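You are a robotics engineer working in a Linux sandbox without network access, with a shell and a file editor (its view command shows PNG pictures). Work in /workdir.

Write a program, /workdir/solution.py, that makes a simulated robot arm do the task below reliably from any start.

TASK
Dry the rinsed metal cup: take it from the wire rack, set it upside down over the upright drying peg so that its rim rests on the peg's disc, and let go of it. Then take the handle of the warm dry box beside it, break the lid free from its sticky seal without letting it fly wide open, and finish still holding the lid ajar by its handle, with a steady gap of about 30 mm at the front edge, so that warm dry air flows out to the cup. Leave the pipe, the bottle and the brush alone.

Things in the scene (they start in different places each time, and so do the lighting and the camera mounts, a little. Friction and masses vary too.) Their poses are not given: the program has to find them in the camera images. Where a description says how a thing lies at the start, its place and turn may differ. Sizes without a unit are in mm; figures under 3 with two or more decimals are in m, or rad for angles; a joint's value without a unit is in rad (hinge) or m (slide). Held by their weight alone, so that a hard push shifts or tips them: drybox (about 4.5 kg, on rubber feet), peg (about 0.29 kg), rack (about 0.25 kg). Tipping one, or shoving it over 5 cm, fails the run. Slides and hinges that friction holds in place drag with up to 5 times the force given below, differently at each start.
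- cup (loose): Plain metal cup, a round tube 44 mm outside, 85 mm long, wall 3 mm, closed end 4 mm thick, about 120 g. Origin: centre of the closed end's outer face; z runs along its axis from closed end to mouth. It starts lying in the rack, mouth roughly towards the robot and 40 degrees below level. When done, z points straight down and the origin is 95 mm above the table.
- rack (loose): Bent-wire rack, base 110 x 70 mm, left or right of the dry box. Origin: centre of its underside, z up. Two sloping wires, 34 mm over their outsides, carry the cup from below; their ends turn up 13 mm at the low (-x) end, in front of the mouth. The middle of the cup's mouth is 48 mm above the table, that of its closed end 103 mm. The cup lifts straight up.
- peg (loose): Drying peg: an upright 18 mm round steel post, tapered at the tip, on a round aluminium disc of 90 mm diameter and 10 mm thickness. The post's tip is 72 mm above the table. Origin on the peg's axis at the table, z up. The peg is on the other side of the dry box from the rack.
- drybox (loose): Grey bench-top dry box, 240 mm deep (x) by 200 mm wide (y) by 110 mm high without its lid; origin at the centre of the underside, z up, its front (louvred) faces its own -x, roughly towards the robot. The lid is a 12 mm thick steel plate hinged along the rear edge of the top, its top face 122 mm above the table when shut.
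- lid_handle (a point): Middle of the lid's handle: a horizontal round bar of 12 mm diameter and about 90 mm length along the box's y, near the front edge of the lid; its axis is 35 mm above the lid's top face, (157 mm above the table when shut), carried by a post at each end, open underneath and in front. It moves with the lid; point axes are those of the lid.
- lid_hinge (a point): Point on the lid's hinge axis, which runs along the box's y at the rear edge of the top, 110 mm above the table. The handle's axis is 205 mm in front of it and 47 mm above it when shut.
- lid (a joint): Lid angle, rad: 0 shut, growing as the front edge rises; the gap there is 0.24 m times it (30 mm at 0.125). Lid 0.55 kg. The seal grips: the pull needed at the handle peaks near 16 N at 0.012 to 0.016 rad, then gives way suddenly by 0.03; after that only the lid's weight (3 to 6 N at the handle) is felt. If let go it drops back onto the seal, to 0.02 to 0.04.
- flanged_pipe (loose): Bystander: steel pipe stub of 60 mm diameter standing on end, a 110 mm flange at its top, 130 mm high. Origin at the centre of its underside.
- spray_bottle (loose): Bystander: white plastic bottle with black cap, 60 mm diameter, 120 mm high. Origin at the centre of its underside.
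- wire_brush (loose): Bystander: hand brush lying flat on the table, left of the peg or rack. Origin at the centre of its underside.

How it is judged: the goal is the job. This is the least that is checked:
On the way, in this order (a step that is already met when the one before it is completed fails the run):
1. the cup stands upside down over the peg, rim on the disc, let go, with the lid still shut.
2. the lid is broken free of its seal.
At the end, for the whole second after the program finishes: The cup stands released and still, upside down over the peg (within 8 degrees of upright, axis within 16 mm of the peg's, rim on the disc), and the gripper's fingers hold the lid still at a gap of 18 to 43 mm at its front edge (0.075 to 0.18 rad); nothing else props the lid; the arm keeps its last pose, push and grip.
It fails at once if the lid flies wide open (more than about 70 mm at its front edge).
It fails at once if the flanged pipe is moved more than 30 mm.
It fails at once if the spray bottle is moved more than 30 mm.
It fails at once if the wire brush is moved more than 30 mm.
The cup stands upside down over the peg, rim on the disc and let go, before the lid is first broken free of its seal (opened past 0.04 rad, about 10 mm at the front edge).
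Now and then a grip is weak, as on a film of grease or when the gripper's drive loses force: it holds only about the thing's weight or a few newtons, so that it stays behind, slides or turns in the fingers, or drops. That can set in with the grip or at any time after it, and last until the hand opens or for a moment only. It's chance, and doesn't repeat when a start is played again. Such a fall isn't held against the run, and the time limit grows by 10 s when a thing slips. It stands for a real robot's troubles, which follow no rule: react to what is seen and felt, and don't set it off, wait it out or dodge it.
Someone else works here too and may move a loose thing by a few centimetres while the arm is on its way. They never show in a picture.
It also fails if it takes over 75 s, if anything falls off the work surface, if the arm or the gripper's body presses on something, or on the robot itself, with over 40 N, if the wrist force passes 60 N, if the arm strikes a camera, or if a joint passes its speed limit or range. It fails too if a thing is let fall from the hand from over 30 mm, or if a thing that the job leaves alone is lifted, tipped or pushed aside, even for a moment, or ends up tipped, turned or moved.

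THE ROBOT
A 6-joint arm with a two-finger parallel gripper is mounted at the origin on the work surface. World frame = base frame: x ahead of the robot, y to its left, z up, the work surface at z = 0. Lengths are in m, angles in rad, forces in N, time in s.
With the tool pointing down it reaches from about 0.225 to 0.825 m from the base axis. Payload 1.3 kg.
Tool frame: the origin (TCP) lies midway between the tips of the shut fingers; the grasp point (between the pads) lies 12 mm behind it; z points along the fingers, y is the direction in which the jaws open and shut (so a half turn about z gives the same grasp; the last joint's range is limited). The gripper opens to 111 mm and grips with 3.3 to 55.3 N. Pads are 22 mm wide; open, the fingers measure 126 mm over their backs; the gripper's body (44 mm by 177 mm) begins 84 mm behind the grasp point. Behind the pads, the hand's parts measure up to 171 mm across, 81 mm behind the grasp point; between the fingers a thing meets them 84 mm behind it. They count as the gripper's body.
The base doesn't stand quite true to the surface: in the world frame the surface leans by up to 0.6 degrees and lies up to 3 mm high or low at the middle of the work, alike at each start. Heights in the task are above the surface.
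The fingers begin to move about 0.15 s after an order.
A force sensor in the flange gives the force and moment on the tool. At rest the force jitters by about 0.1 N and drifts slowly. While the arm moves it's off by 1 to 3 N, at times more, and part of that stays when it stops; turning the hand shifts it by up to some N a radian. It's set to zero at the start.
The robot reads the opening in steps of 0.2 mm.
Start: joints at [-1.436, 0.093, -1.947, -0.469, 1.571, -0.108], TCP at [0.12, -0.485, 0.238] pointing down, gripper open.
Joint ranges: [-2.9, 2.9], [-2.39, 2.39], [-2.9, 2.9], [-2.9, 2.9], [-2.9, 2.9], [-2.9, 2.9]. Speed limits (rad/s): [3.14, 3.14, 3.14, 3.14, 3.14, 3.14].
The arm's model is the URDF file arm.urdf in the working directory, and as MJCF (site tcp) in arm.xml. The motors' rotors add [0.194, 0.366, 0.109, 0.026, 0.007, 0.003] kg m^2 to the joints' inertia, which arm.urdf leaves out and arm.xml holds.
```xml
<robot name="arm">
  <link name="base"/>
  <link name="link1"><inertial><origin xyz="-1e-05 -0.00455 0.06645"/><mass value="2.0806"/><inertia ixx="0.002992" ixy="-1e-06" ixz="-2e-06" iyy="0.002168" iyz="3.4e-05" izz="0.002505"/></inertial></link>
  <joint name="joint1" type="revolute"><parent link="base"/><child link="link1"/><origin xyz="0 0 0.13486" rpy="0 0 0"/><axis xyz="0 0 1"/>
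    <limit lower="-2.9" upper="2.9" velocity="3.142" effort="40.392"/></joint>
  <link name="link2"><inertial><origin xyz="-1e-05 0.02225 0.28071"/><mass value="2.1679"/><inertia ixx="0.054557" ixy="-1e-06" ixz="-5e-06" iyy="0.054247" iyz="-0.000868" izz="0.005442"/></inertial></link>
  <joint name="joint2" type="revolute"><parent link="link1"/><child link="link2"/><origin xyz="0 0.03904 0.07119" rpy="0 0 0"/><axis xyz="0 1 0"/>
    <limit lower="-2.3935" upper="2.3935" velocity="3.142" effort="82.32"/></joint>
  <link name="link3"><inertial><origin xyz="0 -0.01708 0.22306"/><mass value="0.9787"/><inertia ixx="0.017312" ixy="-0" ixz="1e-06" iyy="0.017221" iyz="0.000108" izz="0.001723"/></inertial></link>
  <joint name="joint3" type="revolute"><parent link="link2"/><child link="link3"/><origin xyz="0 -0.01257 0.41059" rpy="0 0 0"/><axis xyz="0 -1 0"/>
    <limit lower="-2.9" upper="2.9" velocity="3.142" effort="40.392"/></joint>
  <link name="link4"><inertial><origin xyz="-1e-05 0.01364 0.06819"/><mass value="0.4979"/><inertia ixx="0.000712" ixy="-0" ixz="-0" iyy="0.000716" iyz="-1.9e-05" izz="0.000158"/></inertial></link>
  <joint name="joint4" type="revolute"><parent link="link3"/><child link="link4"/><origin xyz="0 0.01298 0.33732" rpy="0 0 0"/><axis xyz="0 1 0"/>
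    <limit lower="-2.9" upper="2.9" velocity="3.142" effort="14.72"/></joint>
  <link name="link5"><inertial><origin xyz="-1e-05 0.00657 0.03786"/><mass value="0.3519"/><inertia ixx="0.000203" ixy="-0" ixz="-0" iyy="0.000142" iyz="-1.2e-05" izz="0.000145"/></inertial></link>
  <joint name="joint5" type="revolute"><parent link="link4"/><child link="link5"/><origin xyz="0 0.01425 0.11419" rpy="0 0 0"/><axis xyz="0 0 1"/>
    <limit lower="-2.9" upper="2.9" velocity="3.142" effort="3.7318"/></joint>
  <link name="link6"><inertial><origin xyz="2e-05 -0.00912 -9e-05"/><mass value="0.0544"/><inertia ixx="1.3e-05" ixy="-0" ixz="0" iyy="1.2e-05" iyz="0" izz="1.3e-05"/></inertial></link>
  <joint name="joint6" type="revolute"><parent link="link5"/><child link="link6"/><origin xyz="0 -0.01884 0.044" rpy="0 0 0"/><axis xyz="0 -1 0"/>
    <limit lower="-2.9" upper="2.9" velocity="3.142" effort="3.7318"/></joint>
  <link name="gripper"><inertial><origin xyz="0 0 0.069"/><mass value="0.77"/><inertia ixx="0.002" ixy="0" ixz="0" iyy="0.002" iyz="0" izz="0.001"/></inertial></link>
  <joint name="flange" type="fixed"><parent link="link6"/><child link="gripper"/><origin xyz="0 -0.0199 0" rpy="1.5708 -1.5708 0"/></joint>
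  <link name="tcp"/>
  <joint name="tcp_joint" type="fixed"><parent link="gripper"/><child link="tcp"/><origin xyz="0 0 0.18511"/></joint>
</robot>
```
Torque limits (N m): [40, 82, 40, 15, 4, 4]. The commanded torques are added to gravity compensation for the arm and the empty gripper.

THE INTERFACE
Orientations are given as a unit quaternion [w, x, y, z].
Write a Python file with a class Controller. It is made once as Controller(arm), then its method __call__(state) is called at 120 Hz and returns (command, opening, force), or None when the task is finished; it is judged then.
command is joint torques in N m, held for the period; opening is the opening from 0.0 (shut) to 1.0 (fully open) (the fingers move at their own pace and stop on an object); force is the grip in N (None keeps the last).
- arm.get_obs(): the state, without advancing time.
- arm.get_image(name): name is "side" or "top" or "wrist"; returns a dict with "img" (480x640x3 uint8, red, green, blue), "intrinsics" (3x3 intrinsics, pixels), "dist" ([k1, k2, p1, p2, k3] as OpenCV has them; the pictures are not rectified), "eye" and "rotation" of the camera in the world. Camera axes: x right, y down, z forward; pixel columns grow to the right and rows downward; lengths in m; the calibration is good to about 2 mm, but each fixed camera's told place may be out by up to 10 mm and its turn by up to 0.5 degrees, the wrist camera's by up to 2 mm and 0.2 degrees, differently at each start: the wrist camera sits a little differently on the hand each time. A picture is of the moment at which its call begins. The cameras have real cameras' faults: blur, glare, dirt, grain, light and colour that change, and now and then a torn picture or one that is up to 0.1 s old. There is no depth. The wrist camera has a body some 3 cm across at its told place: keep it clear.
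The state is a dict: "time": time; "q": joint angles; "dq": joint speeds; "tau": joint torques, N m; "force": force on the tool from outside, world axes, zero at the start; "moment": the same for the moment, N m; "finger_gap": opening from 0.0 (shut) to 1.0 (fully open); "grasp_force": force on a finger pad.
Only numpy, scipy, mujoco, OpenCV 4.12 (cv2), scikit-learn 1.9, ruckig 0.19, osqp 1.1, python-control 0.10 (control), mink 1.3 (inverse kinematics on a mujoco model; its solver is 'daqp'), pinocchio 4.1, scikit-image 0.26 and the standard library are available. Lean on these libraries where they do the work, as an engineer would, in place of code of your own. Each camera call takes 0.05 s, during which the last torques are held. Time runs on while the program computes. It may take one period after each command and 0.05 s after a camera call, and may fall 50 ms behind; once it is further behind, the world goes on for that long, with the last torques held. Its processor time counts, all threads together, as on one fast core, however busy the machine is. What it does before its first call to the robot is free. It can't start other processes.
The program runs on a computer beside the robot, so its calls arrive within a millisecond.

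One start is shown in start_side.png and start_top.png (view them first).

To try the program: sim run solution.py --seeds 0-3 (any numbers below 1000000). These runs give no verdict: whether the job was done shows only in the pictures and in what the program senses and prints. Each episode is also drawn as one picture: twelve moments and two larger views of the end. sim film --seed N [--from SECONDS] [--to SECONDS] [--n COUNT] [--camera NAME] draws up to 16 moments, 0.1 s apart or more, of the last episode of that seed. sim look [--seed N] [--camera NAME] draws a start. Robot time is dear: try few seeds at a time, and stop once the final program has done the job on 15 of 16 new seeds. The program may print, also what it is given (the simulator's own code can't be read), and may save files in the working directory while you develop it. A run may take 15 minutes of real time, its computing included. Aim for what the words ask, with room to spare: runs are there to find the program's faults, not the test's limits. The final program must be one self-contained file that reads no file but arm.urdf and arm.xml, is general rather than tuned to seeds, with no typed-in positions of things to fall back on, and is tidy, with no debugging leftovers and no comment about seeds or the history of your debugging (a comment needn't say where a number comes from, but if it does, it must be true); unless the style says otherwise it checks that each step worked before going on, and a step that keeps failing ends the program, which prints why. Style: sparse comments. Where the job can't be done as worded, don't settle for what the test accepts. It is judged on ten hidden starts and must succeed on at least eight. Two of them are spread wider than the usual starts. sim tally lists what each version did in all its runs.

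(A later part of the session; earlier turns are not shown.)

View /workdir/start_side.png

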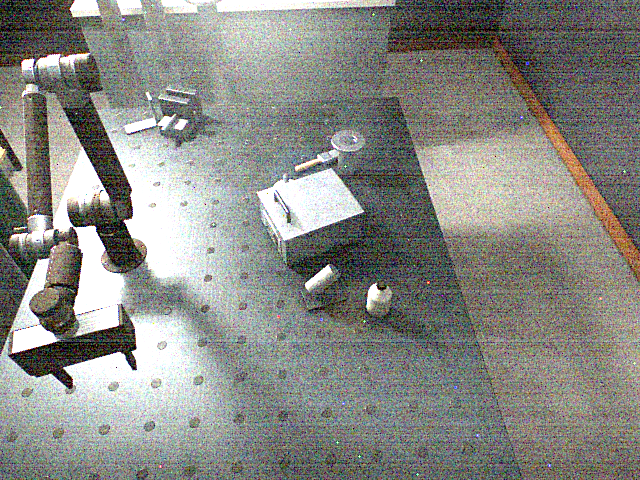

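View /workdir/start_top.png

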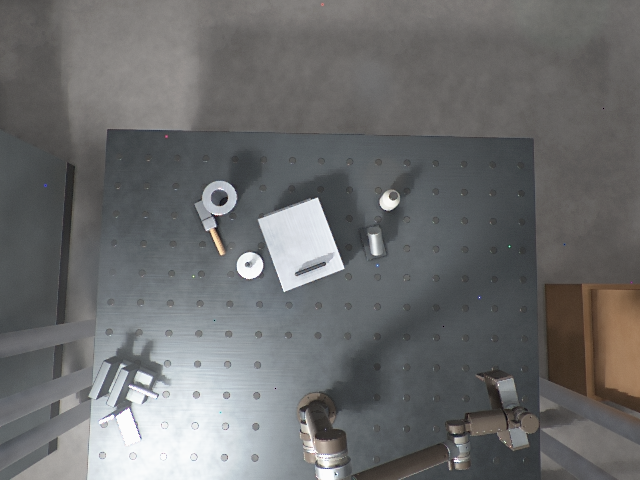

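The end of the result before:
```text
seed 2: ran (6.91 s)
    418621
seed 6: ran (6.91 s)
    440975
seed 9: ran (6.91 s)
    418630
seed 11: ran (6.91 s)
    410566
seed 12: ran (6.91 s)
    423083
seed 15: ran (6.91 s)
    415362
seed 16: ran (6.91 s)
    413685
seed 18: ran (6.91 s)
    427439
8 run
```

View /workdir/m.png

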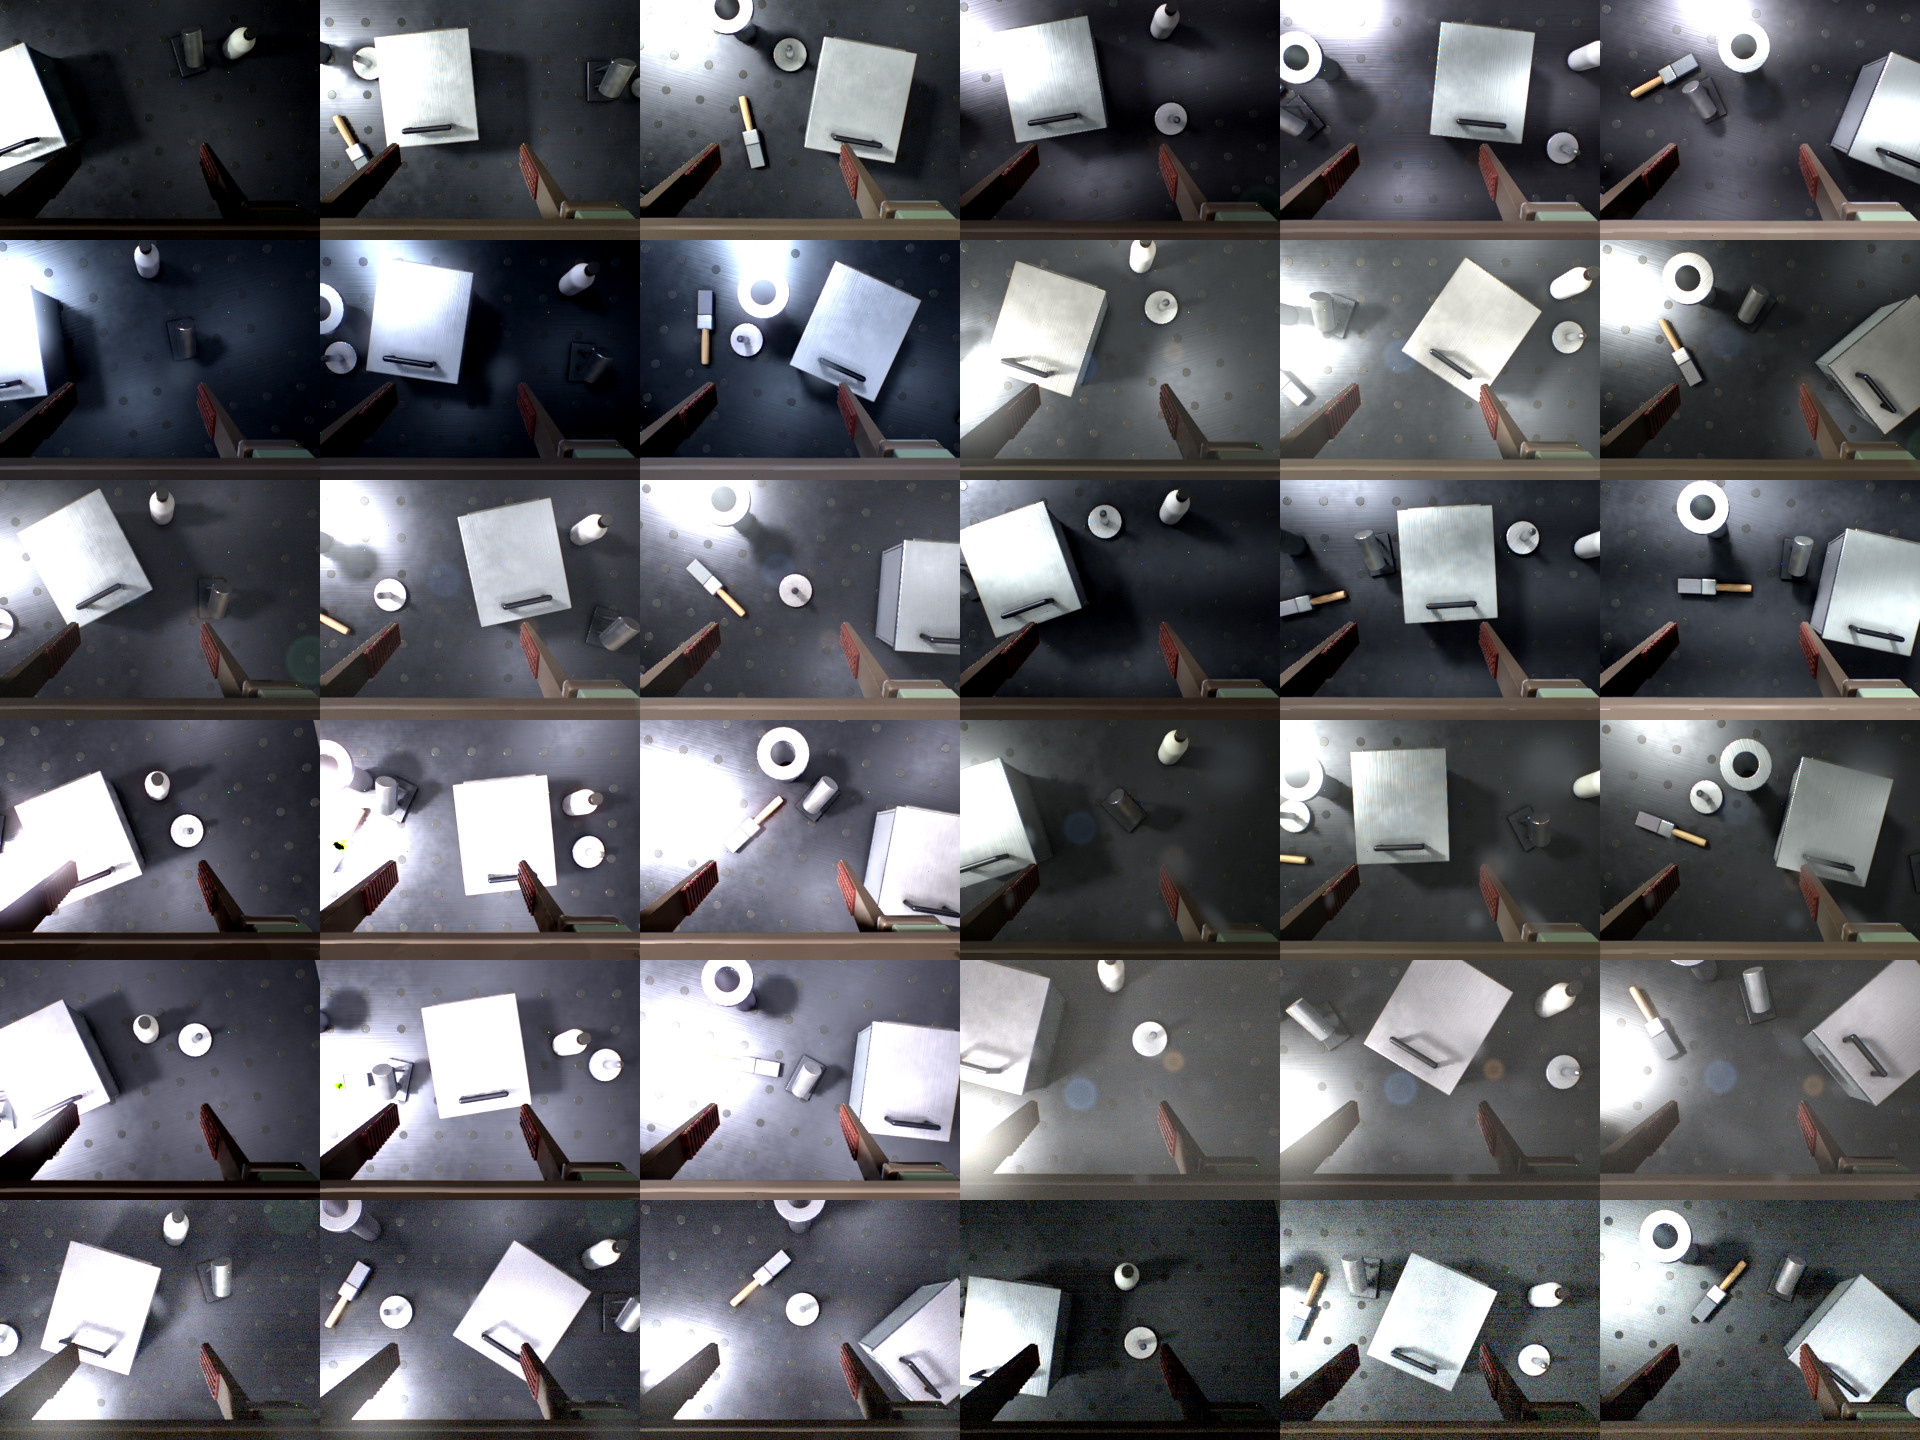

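```bash
cd /workdir; cat > vis.py <<'E'
import time
from dataclasses import dataclass

import cv2
import mujoco
import numpy as np
from scipy.interpolate import CubicSpline
from scipy.spatial.transform import Rotation

cv2.setNumThreads(1)

X, Y, Z = np.eye(3)
CUP_R, CUP_L, CUP_SLOPE = 0.022, 0.085, np.radians(40)
DISC_R, DISC_H, PEG_H = 0.045, 0.010, 0.072
LID_H = 0.122
HINGE = np.array([0.120, 0, 0.110])
HANDLE = HINGE + [-0.205, 0, 0.047]
STROKE, PAD = 0.111, 0.012


# ---------------------------------------------------------------- geometry

def rot(vector):
    return cv2.Rodrigues(np.asarray(vector, float))[0]


def rotvec(matrix):
    return Rotation.from_matrix(matrix).as_rotvec()


def unit(v):
    return v / (np.linalg.norm(v, axis=-1, keepdims=True) + 1e-12)


def bearing(v):
    return np.arctan2(v[1], v[0])


@dataclass
class Pose:
    p: np.ndarray
    R: np.ndarray
    score: float = 0.0
    quality: float = 0.0

    @staticmethod
    def flat(x, y, z=0.0, yaw=0.0):
        return Pose(np.array([x, y, z], float), rot(yaw * Z))

    def __call__(self, points):
        return np.asarray(points) @ self.R.T + self.p

    def __matmul__(self, other):
        return Pose(self(other.p), self.R @ other.R)

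    def local(self, points):
        return (points - self.p) @ self.R

    def inv(self):
        return Pose(-self.p @ self.R, self.R.T)

    def shifted(self, offset):
        return Pose(self.p + offset, self.R)

    def turned(self, vector, centre):
        turn = rot(vector)
        return Pose(centre + turn @ (self.p - centre), turn @ self.R)


# ---------------------------------------------------------------- outlines
# An outline maps an eye point to the visible edge points and their tangents, all in the thing's frame.

def arc(radius, z, start=0.0, span=2 * np.pi, count=32):
    a = start + span * (np.arange(count) + 0.5) / count
    c, s = np.cos(a), np.sin(a)
    return np.array([radius * c, radius * s, 0 * a + z, -s, c, 0 * a]).T


def line(a, b, count):
    a, b = np.asarray(a, float), np.asarray(b, float)
    edges = np.empty((count, 6))
    edges[:, :3] = a + ((np.arange(count) + 0.5) / count)[:, None] * (b - a)
    edges[:, 3:] = unit(b - a)
    return edges


def rectangle(x0, x1, half_width, z, step):
    c = np.array([[x0, -half_width, z], [x1, -half_width, z], [x1, half_width, z], [x0, half_width, z]])
    return np.vstack([line(a, b, round(np.linalg.norm(b - a) / step)) for a, b in zip(c, np.roll(c, 1, 0))])


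def cylinder(eye, radius, z0, z1, step, ends=(True, True)):
    facing, distance = bearing(eye), np.hypot(eye[0], eye[1])
    half = np.arccos(radius / max(distance, radius))
    edges = [np.empty((0, 6))]
    if half > 0:
        for a in (facing - half, facing + half):
            x, y = radius * np.cos(a), radius * np.sin(a)
            seen = (z1 - z0) * np.sin(half) * distance / np.hypot(distance, eye[2] - (z0 + z1) / 2)
            edges.append(line([x, y, z0], [x, y, z1], 1 + int(seen / step)))
    for z, wanted, face_on in zip((z0, z1), ends, (eye[2] < z0, eye[2] > z1)):
        span = 2 * (np.pi if face_on else half)
        if wanted and span > 0:
            edges.append(arc(radius, z, facing - span / 2, span, 1 + int(span * radius / step)))
    return np.vstack(edges)


def placed(pose, edges):
    return np.hstack([pose(edges[:, :3]), edges[:, 3:] @ pose.R.T])


BAR = Pose(HANDLE, rot(np.pi / 2 * X))
LID_EDGES = rectangle(-0.12, 0.12, 0.10, LID_H, 0.014)
PIPE_EDGES = np.vstack([arc(0.055, 0.130, count=48), arc(0.026, 0.130, count=24)])
BRUSH_EDGES = np.vstack([rectangle(0.0, 0.105, 0.019, 0.022, 0.007), rectangle(-0.095, 0.0, 0.010, 0.014, 0.008)])


def lid_outline(eye):
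    bar = cylinder(BAR.local(eye), 0.006, -0.04, 0.04, 0.006, (False, False))
    return np.vstack([LID_EDGES, placed(BAR, bar)])


def cup_outline(eye):
    return cylinder(eye, CUP_R, 0, CUP_L, 0.005)


def peg_outline(eye):
    return np.vstack([arc(DISC_R, DISC_H, count=56), cylinder(eye, 0.009, DISC_H, 0.06, 0.006, (True, False))])


def pipe_outline(eye):
    return PIPE_EDGES


def bottle_outline(eye):
    return np.vstack([cylinder(eye, 0.030, 0, 0.08, 0.005, (True, False)),
                      cylinder(eye, 0.015, 0.105, 0.120, 0.005)])


def brush_outline(eye):
    return BRUSH_EDGES


# ---------------------------------------------------------------- vision
# Long computations are generators, so that they can be spread over control periods.

class View:
    """A rectified wrist picture, reduced to edge strength by direction."""
    BINS = 8

    def __init__(self, shots):
        self.frames = [cv2.cvtColor(shot["img"], cv2.COLOR_RGB2GRAY) for shot in shots]
        shot = shots[1]
        self.K, self.dist = np.asarray(shot["intrinsics"]), np.asarray(shot["dist"])
        self.camera = Pose(np.asarray(shot["eye"]), Rotation.from_quat(shot["rotation"], scalar_first=True).as_matrix())
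        self.free = np.zeros(self.frames[0].shape, np.uint8)
        self.free[6:-6, 6:-6] = 1

    def project(self, points):
        h = self.camera.local(points) @ self.K.T
        return h[..., :2] / np.maximum(h[..., 2:], 0.01)

    def hide(self, corners):
        cv2.fillConvexPoly(self.free, cv2.convexHull(self.project(corners).astype(np.int32)), 0)

    def prepare(self):
        a, b, c = self.frames
        median = np.maximum(np.minimum(a, b), np.minimum(np.maximum(a, b), c))
        self.grey = cv2.undistort(median.astype(np.float32), self.K, self.dist)
        yield
        smooth = cv2.GaussianBlur(np.sqrt(self.grey + 20), (0, 0), 1.0)
        gx, gy = (cv2.Sobel(smooth, cv2.CV_32F, *order, scale=0.125) for order in ((1, 0), (0, 1)))
        size = cv2.magnitude(gx, gy)
        grain = cv2.medianBlur(cv2.convertScaleAbs(size[::4, ::4], alpha=1000), 15)
        floor = cv2.resize(grain, size.shape[::-1]).astype(np.float32) * 0.0025 + 0.015
        self.gradient = cv2.merge([gx / floor, gy / floor])
        yield
        strength = size ** 2 / (size ** 2 + floor ** 2) * self.free
        gx, gy = gx / (size + 1e-6), gy / (size + 1e-6)
        maps = []
        for angle in np.arange(self.BINS, dtype=np.float32) * np.float32(np.pi / self.BINS):
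            along = np.square(gx * np.cos(angle) + gy * np.sin(angle))
            spread = cv2.dilate(strength * np.maximum(4 * along - 3, 0), np.ones((5, 5), np.uint8))[::2, ::2]
            maps.append((spread - cv2.blur(spread, (21, 21))) * self.free[::2, ::2])
            yield
        self.maps = np.array(maps)

    def trace(self, outline, pose):
        edges = placed(pose, outline(pose.local(self.camera.p)))
        pixels = self.project(edges[:, :3])
        tangents = unit(self.project(edges[:, :3] + 1e-4 * edges[:, 3:]) - pixels)
        return edges[:, :3], pixels, tangents[:, ::-1] * [-1, 1]

    def sees(self, point, margin=0):
        u, v = self.project(point)
        return -margin < u < self.free.shape[1] + margin and -margin < v < self.free.shape[0] + margin

    def sweep(self, outline, pose, offsets):
        """Coarse edge support for the pose moved by each of the offsets."""
        points, _, normals = self.trace(outline, pose)
        bins = np.round(bearing(normals.T) * self.BINS / np.pi).astype(np.int32) % self.BINS
        base = (self.K @ self.camera.local(points).T).astype(np.float32)
        h = base[:, :, None] + (self.K @ self.camera.R.T @ offsets.T).astype(np.float32)[:, None]
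        _, rows, cols = self.maps.shape
        scale = 0.5 / np.maximum(h[2], 0.01)
        u = np.clip(h[0] * scale + 0.5, 0, cols - 1).astype(np.int32)
        v = np.clip(h[1] * scale + 0.5, 0, rows - 1).astype(np.int32)
        return self.maps.take((bins[:, None] * rows + v) * cols + u).sum(0)

    def match(self, pixels, normals, reach):
        """For each outline point: distance to the best edge along its normal, its strength, and visibility."""
        steps = np.arange(-reach, reach + 0.01, 0.25 if reach < 4 else 0.5)
        at = (pixels[:, None] + normals[:, None] * steps[:, None]).astype(np.float32)
        g = cv2.remap(self.gradient, at, None, cv2.INTER_CUBIC)
        seen = cv2.remap(self.free, at, None, cv2.INTER_NEAREST).all(1)
        across = np.einsum("psk,pk->ps", g, normals) ** 2
        aligned = np.maximum(4 * across / ((g ** 2).sum(2) + 1e-9) - 3, 0)
        best = (across ** 0.25 * (aligned > 0.2) * np.exp(-0.5 * (steps / reach) ** 2)).argmax(1)
        strength = (aligned * across / (1 + across))[np.arange(len(best)), best]
        return steps[best], strength * seen, seen


def refine(views, outline, pose, freedom, reaches=(6, 5, 4, 3, 2, 2)):
    """Fit an outline to the edges. Each row of freedom is a twist (shift, turn) of one standard deviation."""
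    total = np.zeros(len(freedom))
    for reach in reaches:
        A, b = np.eye(len(freedom)), -total
        for view in views:
            points, pixels, normals = view.trace(outline, pose)
            error, strength, _ = view.match(pixels, normals, reach)
            moves = freedom[:, None, :3] + np.cross(freedom[:, None, 3:], points - pose.p)
            J = ((view.project(points + 1e-3 * moves) - pixels) * normals).sum(2) * 1e3
            weighted = J * 0.25 * strength ** 2 / (1 + (2.5 * error / reach) ** 2)
            A, b = A + weighted @ J.T, b + weighted @ error
            yield
        step = np.linalg.solve(A, b)
        total += step
        twist = step @ freedom
        pose = Pose(pose.p + twist[:3], rot(twist[3:]) @ pose.R)
    support, count = 0.0, 0
    for view in views:
        error, strength, seen = view.match(*view.trace(outline, pose)[1:], 2.5)
        support += (strength * np.exp(-(error / 1.5) ** 4)).sum()
        count += seen.sum()
    return Pose(pose.p, pose.R, support - 0.2 * count - 0.5 * total @ total, support / (count + 5))


def on_table(yaw=0.3):
    return np.diag([0.03, 0.03, 0.004, 0, 0, yaw])[[0, 1, 2, 5]]


def search(views, outline, stances, centre, half, freedom, allowed=None, keep=4):
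    """Find the best of the stances (poses over the origin), slid across a rectangle of the table."""
    step, side = 0.004, 20
    ticks = (np.arange(side) - (side - 1) / 2) * step
    offsets = np.stack(np.meshgrid(ticks, ticks, [0.0]), -1).reshape(-1, 3)
    counts = np.ceil(2 * np.asarray(half) / (step * side))
    xs, ys = (centre[i] + (np.arange(counts[i]) - (counts[i] - 1) / 2) * step * side for i in (0, 1))
    found = []
    for tile in (np.array([x, y, 0]) for x in xs for y in ys):
        spots = offsets if allowed is None else offsets[allowed(tile + offsets)]
        near = [view for view in views if view.sees(tile + stances[0].p, 30)]
        for stance in stances if near and len(spots) else []:
            scores = sum(view.sweep(outline, stance.shifted(tile), spots) for view in near)
            found.append(Pose(stance.p + tile + spots[scores.argmax()], stance.R, scores.max()))
            yield
    fits, tried = [Pose(np.zeros(3), np.eye(3), -np.inf)], []
    for guess in sorted(found, key=lambda pose: -pose.score):
        if len(tried) == keep:
            break
        if all(np.linalg.norm(guess.p - old.p) > 0.012 or np.abs(guess.R - old.R).max() > 0.25 for old in tried):
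            tried.append(guess)
            fits.append((yield from refine(views, outline, guess, freedom)))
    search.last = sorted(fits[1:], key=lambda pose: -pose.score)
    return max(fits, key=lambda pose: pose.score)


def cup_stance(yaw, slope, height):
    """The cup with its middle at the given height and its mouth pointing away from yaw, slope below level."""
    R = rot(yaw * Z) @ rot(-(np.pi / 2 + slope) * Y)
    return Pose(height * Z - CUP_L / 2 * R[:, 2], R)


def corners(xs, ys, zs):
    return np.stack(np.meshgrid(xs, ys, zs), -1).reshape(-1, 3)


def hand_hulls(gap):
    """Convex pieces of the hand in the tool frame, a little oversize."""
    hulls = [corners((-0.025, 0.025), (-0.1, 0.1), (-0.092, -0.12))]
    for side in (-1, 1):
        inner = side * (gap / 2 - 0.003)
        hulls.append(np.vstack([corners((-0.01, 0.01), (inner, inner + side * 0.012), [0.002]),
                                corners((-0.016, 0.016), (inner, inner + side * 0.022), [-0.085])]))
        hulls.append(corners((-0.02, 0.02), (inner, inner + side * 0.038), (-0.083, -0.1)))
    return hulls
E
cat > tv.py <<'E'
from vis import *
import pickle,glob
def run(g):
    try:
        while True: next(g)
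    except StopIteration as e: return e.value
rows=[];np.set_printoptions(precision=4,suppress=True)
for f in sorted(glob.glob('data/p*.pkl')):
    W=[i for i in pickle.load(open(f,'rb'))[1] if i['name']=='wrist']
    V=[];t=time.process_time()
    for k in (0,3,6):
        v=View(W[k:k+3]); T=Pose(*W[k+1]['tcp'])
        for h in hand_hulls(.111): v.hide(T(h))
        run(v.prepare()); V.append(v)
    print(f,'%.2f'%(time.process_time()-t)); out=[]
    def S(n,vs,o,*a,**k):
        t=time.process_time(); r=run(search(vs,o,*a,**k)); out.append((o,r))
        sec=[p for p in search.last if np.linalg.norm(p.p-r.p)>.03]
        print('  ',n,r.p,'yaw %.2f sc %.0f q %.2f'%(bearing(r.R[:,1])-np.pi/2,r.score,r.quality),[(round(p.score),round(float(p.quality),2)) for p in sec[:1]],'t %.2f'%(time.process_time()-t)); return r
    b=S('box',V[1:2],lid_outline,[Pose.flat(0,0,0,a) for a in np.arange(-1,1.01,.06)],(.6,0),(.2,.28),on_table())
    b=run(refine(V,lid_outline,b,on_table())); out[0]=(lid_outline,b); print('   ',b.p,b.quality)
    ok=lambda P:(np.abs(b.local(P)[:,:2])>[.14,.12]).any(1)
    O=[Pose.flat(0,0)]
    S('pipe',V,pipe_outline,O,(.6,0),(.32,.64),on_table(0),ok)
    S('bottle',V,bottle_outline,O,(.6,0),(.32,.64),on_table(0),ok)
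    S('peg',V,peg_outline,O,(.6,0),(.32,.64),on_table(0),ok)
    S('cup',V,cup_outline,[cup_stance(a,CUP_SLOPE,.0755) for a in np.arange(-1.2,1.21,.15)],(.58,0),(.24,.56),on_table(),ok,keep=10)
    S('brush',V[2:],brush_outline,[Pose.flat(0,0,0,a) for a in np.arange(0,6.28,.1)],(.55,.42),(.2,.2),on_table(),ok)
    r=[]
    for v in V:
        im=cv2.cvtColor((np.sqrt(v.grey/255)*255).astype(np.uint8),cv2.COLOR_GRAY2BGR); im[...,0][v.free==0]=160
        for o,p in out:
            for u in v.trace(o,p)[1]: cv2.circle(im,tuple((u*16).astype(int).tolist()),12,(0,0,255),-1,cv2.LINE_AA,4)
        r.append(im)
    rows.append(np.hstack(r))
for k in range(4): cv2.imwrite(f'o{k}.png',np.vstack(rows[3*k:3*k+3]))
E
OMP_NUM_THREADS=1 OPENBLAS_NUM_THREADS=1 python tv.py
```

View /workdir/o0.png

```text
data/p410566.pkl 0.05
   box [0.5528 0.0937 0.0045] yaw 0.09 sc 58 q 0.84 [(24, 0.44)] t 0.31
    [0.5531 0.0937 0.0028] 0.8459363610750825
   pipe [ 0.6658  0.4232 -0.0003] yaw 0.00 sc 22 q 0.67 [(-6, 0.13)] t 0.06
   bottle [ 0.5708 -0.4789  0.001 ] yaw 0.00 sc 37 q 0.64 [(12, 0.34)] t 0.09
   peg [ 0.6344  0.2843 -0.0013] yaw 0.00 sc 69 q 0.68 [(3, 0.21)] t 0.07
   cup [ 0.6168 -0.3543  0.1031] yaw 0.02 sc 61 q 0.61 [(13, 0.29)] t 0.48
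   brush [0.4068 0.3355 0.0006] yaw -2.64 sc 45 q 0.80 [(5, 0.26)] t 0.24
data/p413685.pkl 0.03
   box [ 0.5642 -0.111   0.0065] yaw -0.10 sc 63 q 0.86 [(24, 0.5)] t 0.30
    [ 0.5643 -0.1118  0.0043] 0.7553509004701887
   pipe [0.6186 0.2855 0.0003] yaw 0.00 sc 78 q 0.81 [(-7, 0.15)] t 0.06
   bottle [ 0.6457 -0.4072  0.0031] yaw 0.00 sc 57 q 0.80 [(7, 0.25)] t 0.09
   peg [ 0.3989 -0.3666  0.0025] yaw 0.00 sc 91 q 0.83 [(4, 0.22)] t 0.08
   cup [0.5069 0.3834 0.1038] yaw 0.68 sc 46 q 0.63 [(2, 0.21)] t 0.50
   brush [0.5084 0.498  0.0004] yaw -0.81 sc 40 q 0.74 [(20, 0.47)] t 0.23
data/p415362.pkl 0.03
   box [0.5676 0.1101 0.007 ] yaw -0.15 sc 56 q 0.81 [(23, 0.48)] t 0.30
    [0.5673 0.1108 0.005 ] 0.748337409123653
   pipe [0.5949 0.3246 0.0013] yaw 0.00 sc 53 q 0.71 [(-1, 0.19)] t 0.06
   bottle [ 0.6869 -0.268   0.0028] yaw 0.00 sc 68 q 0.72 [(2, 0.21)] t 0.09
   peg [0.4838 0.3664 0.0033] yaw 0.00 sc 86 q 0.83 [(0, 0.2)] t 0.07
   cup [ 0.502  -0.3098  0.1037] yaw -0.09 sc 25 q 0.37 [(19, 0.34)] t 0.49
   brush [0.4806 0.4823 0.0003] yaw 0.22 sc 43 q 0.78 [(23, 0.5)] t 0.23
data/p418621.pkl 0.03
   box [ 0.5493 -0.0899  0.0057] yaw -0.60 sc 61 q 0.87 [(26, 0.49)] t 0.29
    [ 0.5489 -0.0907  0.0035] 0.75375596767348
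   pipe [ 0.6038  0.4058 -0.0017] yaw 0.00 sc 48 q 0.81 [(4, 0.23)] t 0.06
   bottle [ 0.6776 -0.357   0.0027] yaw 0.00 sc 67 q 0.85 [(13, 0.33)] t 0.08
   peg [ 0.5418 -0.3776  0.0002] yaw 0.00 sc 88 q 0.81 [(-1, 0.19)] t 0.07
   cup [0.6288 0.2514 0.1021] yaw -0.36 sc 62 q 0.61 [(27, 0.46)] t 0.47
   brush [ 0.4363  0.4342 -0.    ] yaw -2.36 sc 38 q 0.71 [(23, 0.5)] t 0.23
data/p418630.pkl 0.03
   box [ 0.5654 -0.0966  0.0067] yaw 0.21 sc 64 q 0.87 [(24, 0.49)] t 0.29
    [ 0.5653 -0.0974  0.0045] 0.7806738920653048
   pipe [0.64   0.4231 0.0001] yaw 0.00 sc 29 q 0.65 [(2, 0.21)] t 0.06
   bottle [ 0.661  -0.2996  0.0026] yaw 0.00 sc 66 q 0.68 [(9, 0.42)] t 0.09
   peg [0.4918 0.2289 0.0011] yaw 0.00 sc 110 q 0.91 [(0, 0.19)] t 0.07
   cup [ 0.43   -0.3771  0.1029] yaw -0.37 sc 23 q 0.37 [(15, 0.37)] t 0.49
   brush [ 0.435   0.4313 -0.0005] yaw 1.05 sc 43 q 0.78 [(23, 0.5)] t 0.23
data/p423083.pkl 0.03
   box [ 0.5625 -0.0377  0.01  ] yaw 0.06 sc 61 q 0.87 [(17, 0.39)] t 0.29
    [ 0.5621 -0.0382  0.0075] 0.7490068519233136
   pipe [0.6335 0.3796 0.001 ] yaw 0.00 sc 47 q 0.89 [(-4, 0.17)] t 0.06
   bottle [ 0.6256 -0.4275  0.002 ] yaw 0.00 sc 52 q 0.74 [(13, 0.32)] t 0.09
   peg [ 0.6498 -0.248  -0.0002] yaw 0.00 sc 90 q 0.83 [(9, 0.27)] t 0.07
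   cup [0.6323 0.1519 0.1037] yaw 0.18 sc 68 q 0.61 [(11, 0.32)] t 0.48
   brush [0.4728 0.3332 0.0004] yaw -4.48 sc 44 q 0.79 [(22, 0.49)] t 0.24
data/p425732.pkl 0.03
   box [ 0.5265 -0.0756  0.0106] yaw 0.11 sc 44 q 0.81 [(14, 0.38)] t 0.30
    [ 0.5252 -0.0761  0.0102] 0.5547436817965306
   pipe [ 0.6715  0.3075 -0.0008] yaw 0.00 sc 68 q 0.80 [(-8, 0.14)] t 0.06
   bottle [ 0.6062 -0.2813  0.0017] yaw 0.00 sc 61 q 0.68 [(6, 0.24)] t 0.09
   peg [ 0.4735 -0.3269 -0.0007] yaw 0.00 sc 89 q 0.83 [(8, 0.25)] t 0.07
   cup [0.6465 0.1925 0.1022] yaw -0.45 sc 65 q 0.63 [(9, 0.29)] t 0.54
   brush [0.5128 0.3521 0.0005] yaw -3.68 sc 40 q 0.73 [(21, 0.53)] t 0.23
data/p427439.pkl 0.03
   box [0.5569 0.0642 0.0066] yaw 0.04 sc 62 q 0.86 [(20, 0.41)] t 0.29
    [0.557  0.064  0.0047] 0.8257999447514986
   pipe [0.6228 0.2826 0.0011] yaw 0.00 sc 72 q 0.75 [(-6, 0.15)] t 0.05
   bottle [ 0.626  -0.4238  0.0028] yaw 0.00 sc 53 q 0.74 [(13, 0.29)] t 0.08
   peg [0.544  0.3835 0.0018] yaw 0.00 sc 74 q 0.81 [(5, 0.24)] t 0.07
   cup [ 0.5367 -0.2499  0.1022] yaw 0.55 sc 40 q 0.47 [(10, 0.31)] t 0.47
   brush [ 0.4295  0.4456 -0.0003] yaw 1.47 sc 44 q 0.78 [(23, 0.5)] t 0.23
data/p427972.pkl 0.03
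   box [ 0.5659 -0.0138  0.0078] yaw 0.16 sc 60 q 0.86 [(24, 0.49)] t 0.29
    [ 0.5655 -0.0147  0.0059] 0.7430981836259641
   pipe [0.6683 0.429  0.0012] yaw 0.00 sc 39 q 0.82 [(2, 0.21)] t 0.06
   bottle [ 0.6059 -0.2522  0.0035] yaw 0.00 sc 63 q 0.70 [(8, 0.25)] t 0.08
   peg [ 0.5492 -0.3701  0.0016] yaw 0.00 sc 95 q 0.86 [(10, 0.27)] t 0.07
   cup [0.5375 0.2027 0.105 ] yaw -0.24 sc 53 q 0.57 [(4, 0.22)] t 0.54
   brush [0.4988 0.3896 0.0002] yaw -1.48 sc 22 q 0.49 [(19, 0.44)] t 0.23
data/p435374.pkl 0.03
   box [ 0.6012 -0.0162  0.0053] yaw -0.56 sc 53 q 0.83 [(23, 0.46)] t 0.29
    [ 0.6011 -0.0154  0.0042] 0.7043511449147744
   pipe [ 0.6406 -0.2575  0.001 ] yaw 0.00 sc -2 q 0.18 [(-13, 0.12)] t 0.05
   bottle [ 0.6635 -0.297  -0.0004] yaw 0.00 sc 52 q 0.68 [(5, 0.24)] t 0.08
   peg [ 0.4885 -0.3464 -0.0043] yaw 0.00 sc 87 q 0.82 [(1, 0.2)] t 0.07
   cup [0.6381 0.29   0.102 ] yaw 0.57 sc 78 q 0.71 [(13, 0.35)] t 0.41
   brush [ 0.4797  0.5162 -0.0003] yaw -2.29 sc 25 q 0.53 [(9, 0.32)] t 0.21
data/p440975.pkl 0.03
   box [ 0.5005 -0.1125  0.0063] yaw -0.58 sc 52 q 0.84 [(22, 0.46)] t 0.29
    [ 0.5004 -0.1129  0.0055] 0.7320068272277723
   pipe [ 0.7287  0.2829 -0.0006] yaw 0.00 sc 35 q 0.85 [(1, 0.2)] t 0.05
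   bottle [ 0.649  -0.3325  0.0034] yaw 0.00 sc 60 q 0.64 [(22, 0.4)] t 0.08
   peg [0.4997 0.2113 0.0028] yaw 0.00 sc 108 q 0.89 [(3, 0.22)] t 0.07
   cup [ 0.5299 -0.4018  0.1026] yaw 0.00 sc 35 q 0.52 [(10, 0.26)] t 0.49
   brush [0.5408 0.3489 0.0007] yaw -0.58 sc 44 q 0.79 [(24, 0.52)] t 0.23
data/p443241.pkl 0.03
   box [ 0.5081 -0.0028  0.0074] yaw -0.43 sc 60 q 0.84 [(12, 0.34)] t 0.29
    [ 0.5079 -0.0026  0.0058] 0.7321502787767739
   pipe [0.622  0.4656 0.0005] yaw 0.00 sc 49 q 0.83 [(-6, 0.15)] t 0.06
   bottle [ 0.5736 -0.2958  0.0033] yaw 0.00 sc 57 q 0.66 [(8, 0.26)] t 0.09
   peg [ 0.3932 -0.2869  0.0017] yaw 0.00 sc 90 q 0.85 [(4, 0.22)] t 0.07
   cup [0.6565 0.1793 0.1039] yaw -0.13 sc 45 q 0.50 [(10, 0.33)] t 0.53
   brush [ 0.5509  0.3466 -0.0001] yaw -3.58 sc 39 q 0.72 [(23, 0.52)] t 0.23
```

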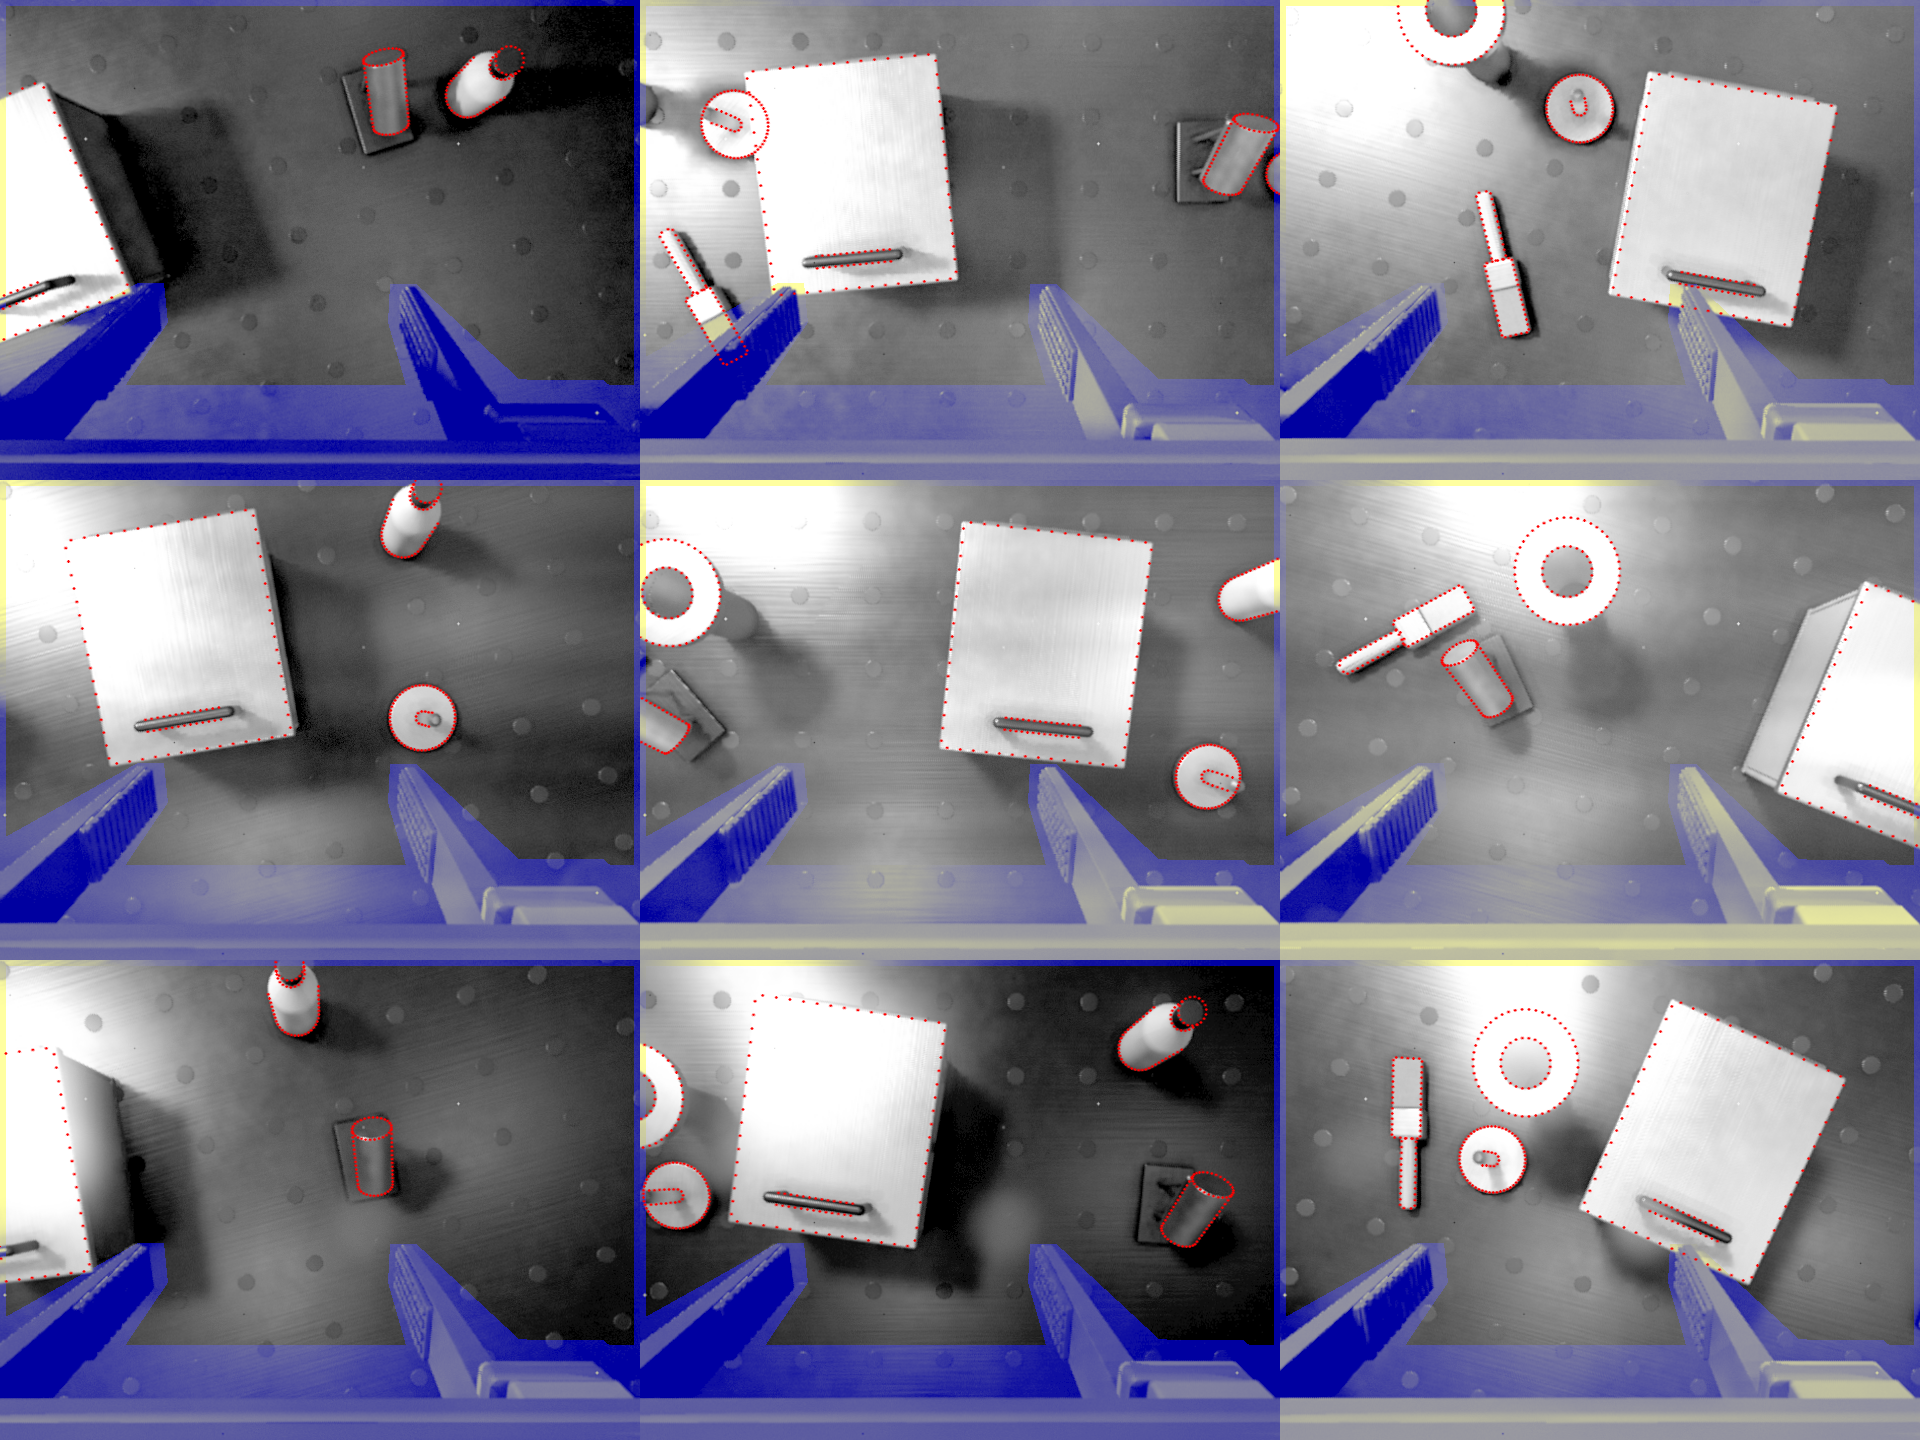

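```bash
cd /workdir; cat > tv2.py <<'E'
from vis import *
import pickle,glob
def run(g):
    try:
        while True: next(g)
    except StopIteration as e: return e.value
np.set_printoptions(precision=4,suppress=True);C=[]
for f in sorted(glob.glob('data/p*.pkl')):
    W=[i for i in pickle.load(open(f,'rb'))[1] if i['name']=='wrist'];V=[]
    for k in (0,3,6):
        v=View(W[k:k+3]); T=Pose(*W[k+1]['tcp'])
        for h in hand_hulls(.111): v.hide(T(h))
        run(v.prepare()); V.append(v)
    b=run(search(V[1:2],lid_outline,[Pose.flat(0,0,0,a) for a in np.arange(-1,1.01,.06)],(.6,0),(.2,.28),on_table()))
    ok=lambda P:(np.abs(b.local(P)[:,:2])>[.14,.12]).any(1)
    c=run(search(V,cup_outline,[cup_stance(a,CUP_SLOPE,.0755) for a in np.arange(-1.2,1.21,.15)],(.58,0),(.24,.56),on_table(),ok,keep=10))
    m=c([0,0,CUP_L/2]);F=Pose.flat(m[0],m[1],0,bearing(-c.R[:,2]));E=rectangle(-.055,.055,.035,.005,.005)
    r=run(search(V,lambda e:E,[Pose(np.zeros(3),F.R)],m,(.03,.03),on_table()))
    l=run(refine(V,lambda e:LID_EDGES,b,on_table()))
    h=run(refine(V,lambda e:lid_outline(e)[len(LID_EDGES):],l,np.array([np.r_[l.R[:,0]*.01,0,0,0],[0,0,.005,0,0,0]])))
    es=[]
    e,s,_=V[1].match(*V[1].trace(lambda e:LID_EDGES,l)[1:],3)
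    print(F.local(r.p),'%.2f %.2f'%(bearing(F.R.T@r.R[:,0]),r.quality),'lid z %.4f'%l.p[2],'bar',l.local(h.p),'%.2f'%h.quality,[round(float(np.median(e[a:b])),1) for a,b in ((0,14),(14,31),(31,45),(45,62))])
    for v,p in ((V[1],m),(V[1],b(HANDLE))):
        im=cv2.getRectSubPix(np.sqrt(v.grey/255)*255,(128,128),tuple(v.project(p).tolist())); C.append(cv2.resize(cv2.normalize(im,None,0,255,cv2.NORM_MINMAX),None,fx=2.5,fy=2.5,interpolation=cv2.INTER_CUBIC))
cv2.imwrite('m.png',np.vstack([np.hstack(C[i:i+6]) for i in range(0,24,6)]).clip(0,255).astype(np.uint8))
E
python tv2.py
```

View /workdir/m.png

```text
[0.0022 0.0004 0.0012] 0.01 0.54 lid z 0.0038 bar [ 0.0015  0.     -0.0022] 0.86 [-0.5, -0.5, 0.0, -1.2]
[0.0031 0.0026 0.0013] 0.01 0.45 lid z 0.0063 bar [ 0.0022 -0.     -0.0013] 0.89 [-0.2, 0.0, -0.5, -1.2]
[-0.001  -0.0007  0.0036] 0.02 0.49 lid z 0.0060 bar [ 0.0017 -0.     -0.0021] 0.84 [-0.2, -0.8, -1.0, -0.2]
[0.0056 0.0009 0.0031] 0.00 0.33 lid z 0.0046 bar [ 0.0012  0.     -0.0025] 0.81 [-0.5, -0.5, -0.2, -1.2]
[ 0.001  -0.0055  0.0006] 0.12 0.43 lid z 0.0055 bar [ 0.0013  0.     -0.0045] 0.84 [-0.2, -0.5, -0.5, -1.2]
[ 0.0028 -0.0018 -0.0003] -0.04 0.32 lid z 0.0088 bar [ 0.0017 -0.     -0.0024] 0.86 [-0.2, -0.2, -2.0, -0.8]
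[-0.0005 -0.0004  0.0009] -0.03 0.37 lid z 0.0120 bar [ 0.0012  0.     -0.004 ] 0.72 [0.2, 0.0, -1.2, -0.2]
[0.0028 0.0006 0.0033] -0.04 0.53 lid z 0.0062 bar [ 0.0017  0.     -0.0008] 0.79 [-0.2, -0.8, -0.2, -0.8]
[-0.0006  0.0013  0.0044] 0.03 0.48 lid z 0.0075 bar [ 0.001 -0.    -0.005] 0.87 [-0.2, -0.5, -0.5, -1.2]
[0.0036 0.0011 0.0006] 0.01 0.43 lid z 0.0052 bar [ 0.0024  0.     -0.004 ] 0.79 [0.1, -0.8, -0.8, 0.0]
[ 0.0028 -0.0023 -0.0001] 0.03 0.41 lid z 0.0066 bar [ 0.0014  0.     -0.0007] 0.83 [-0.9, -0.2, -0.2, -0.8]
[0.0024 0.0012 0.0019] 0.01 0.36 lid z 0.0074 bar [ 0.0014 -0.     -0.0005] 0.74 [-0.2, -1.0, -0.2, -0.5]
```

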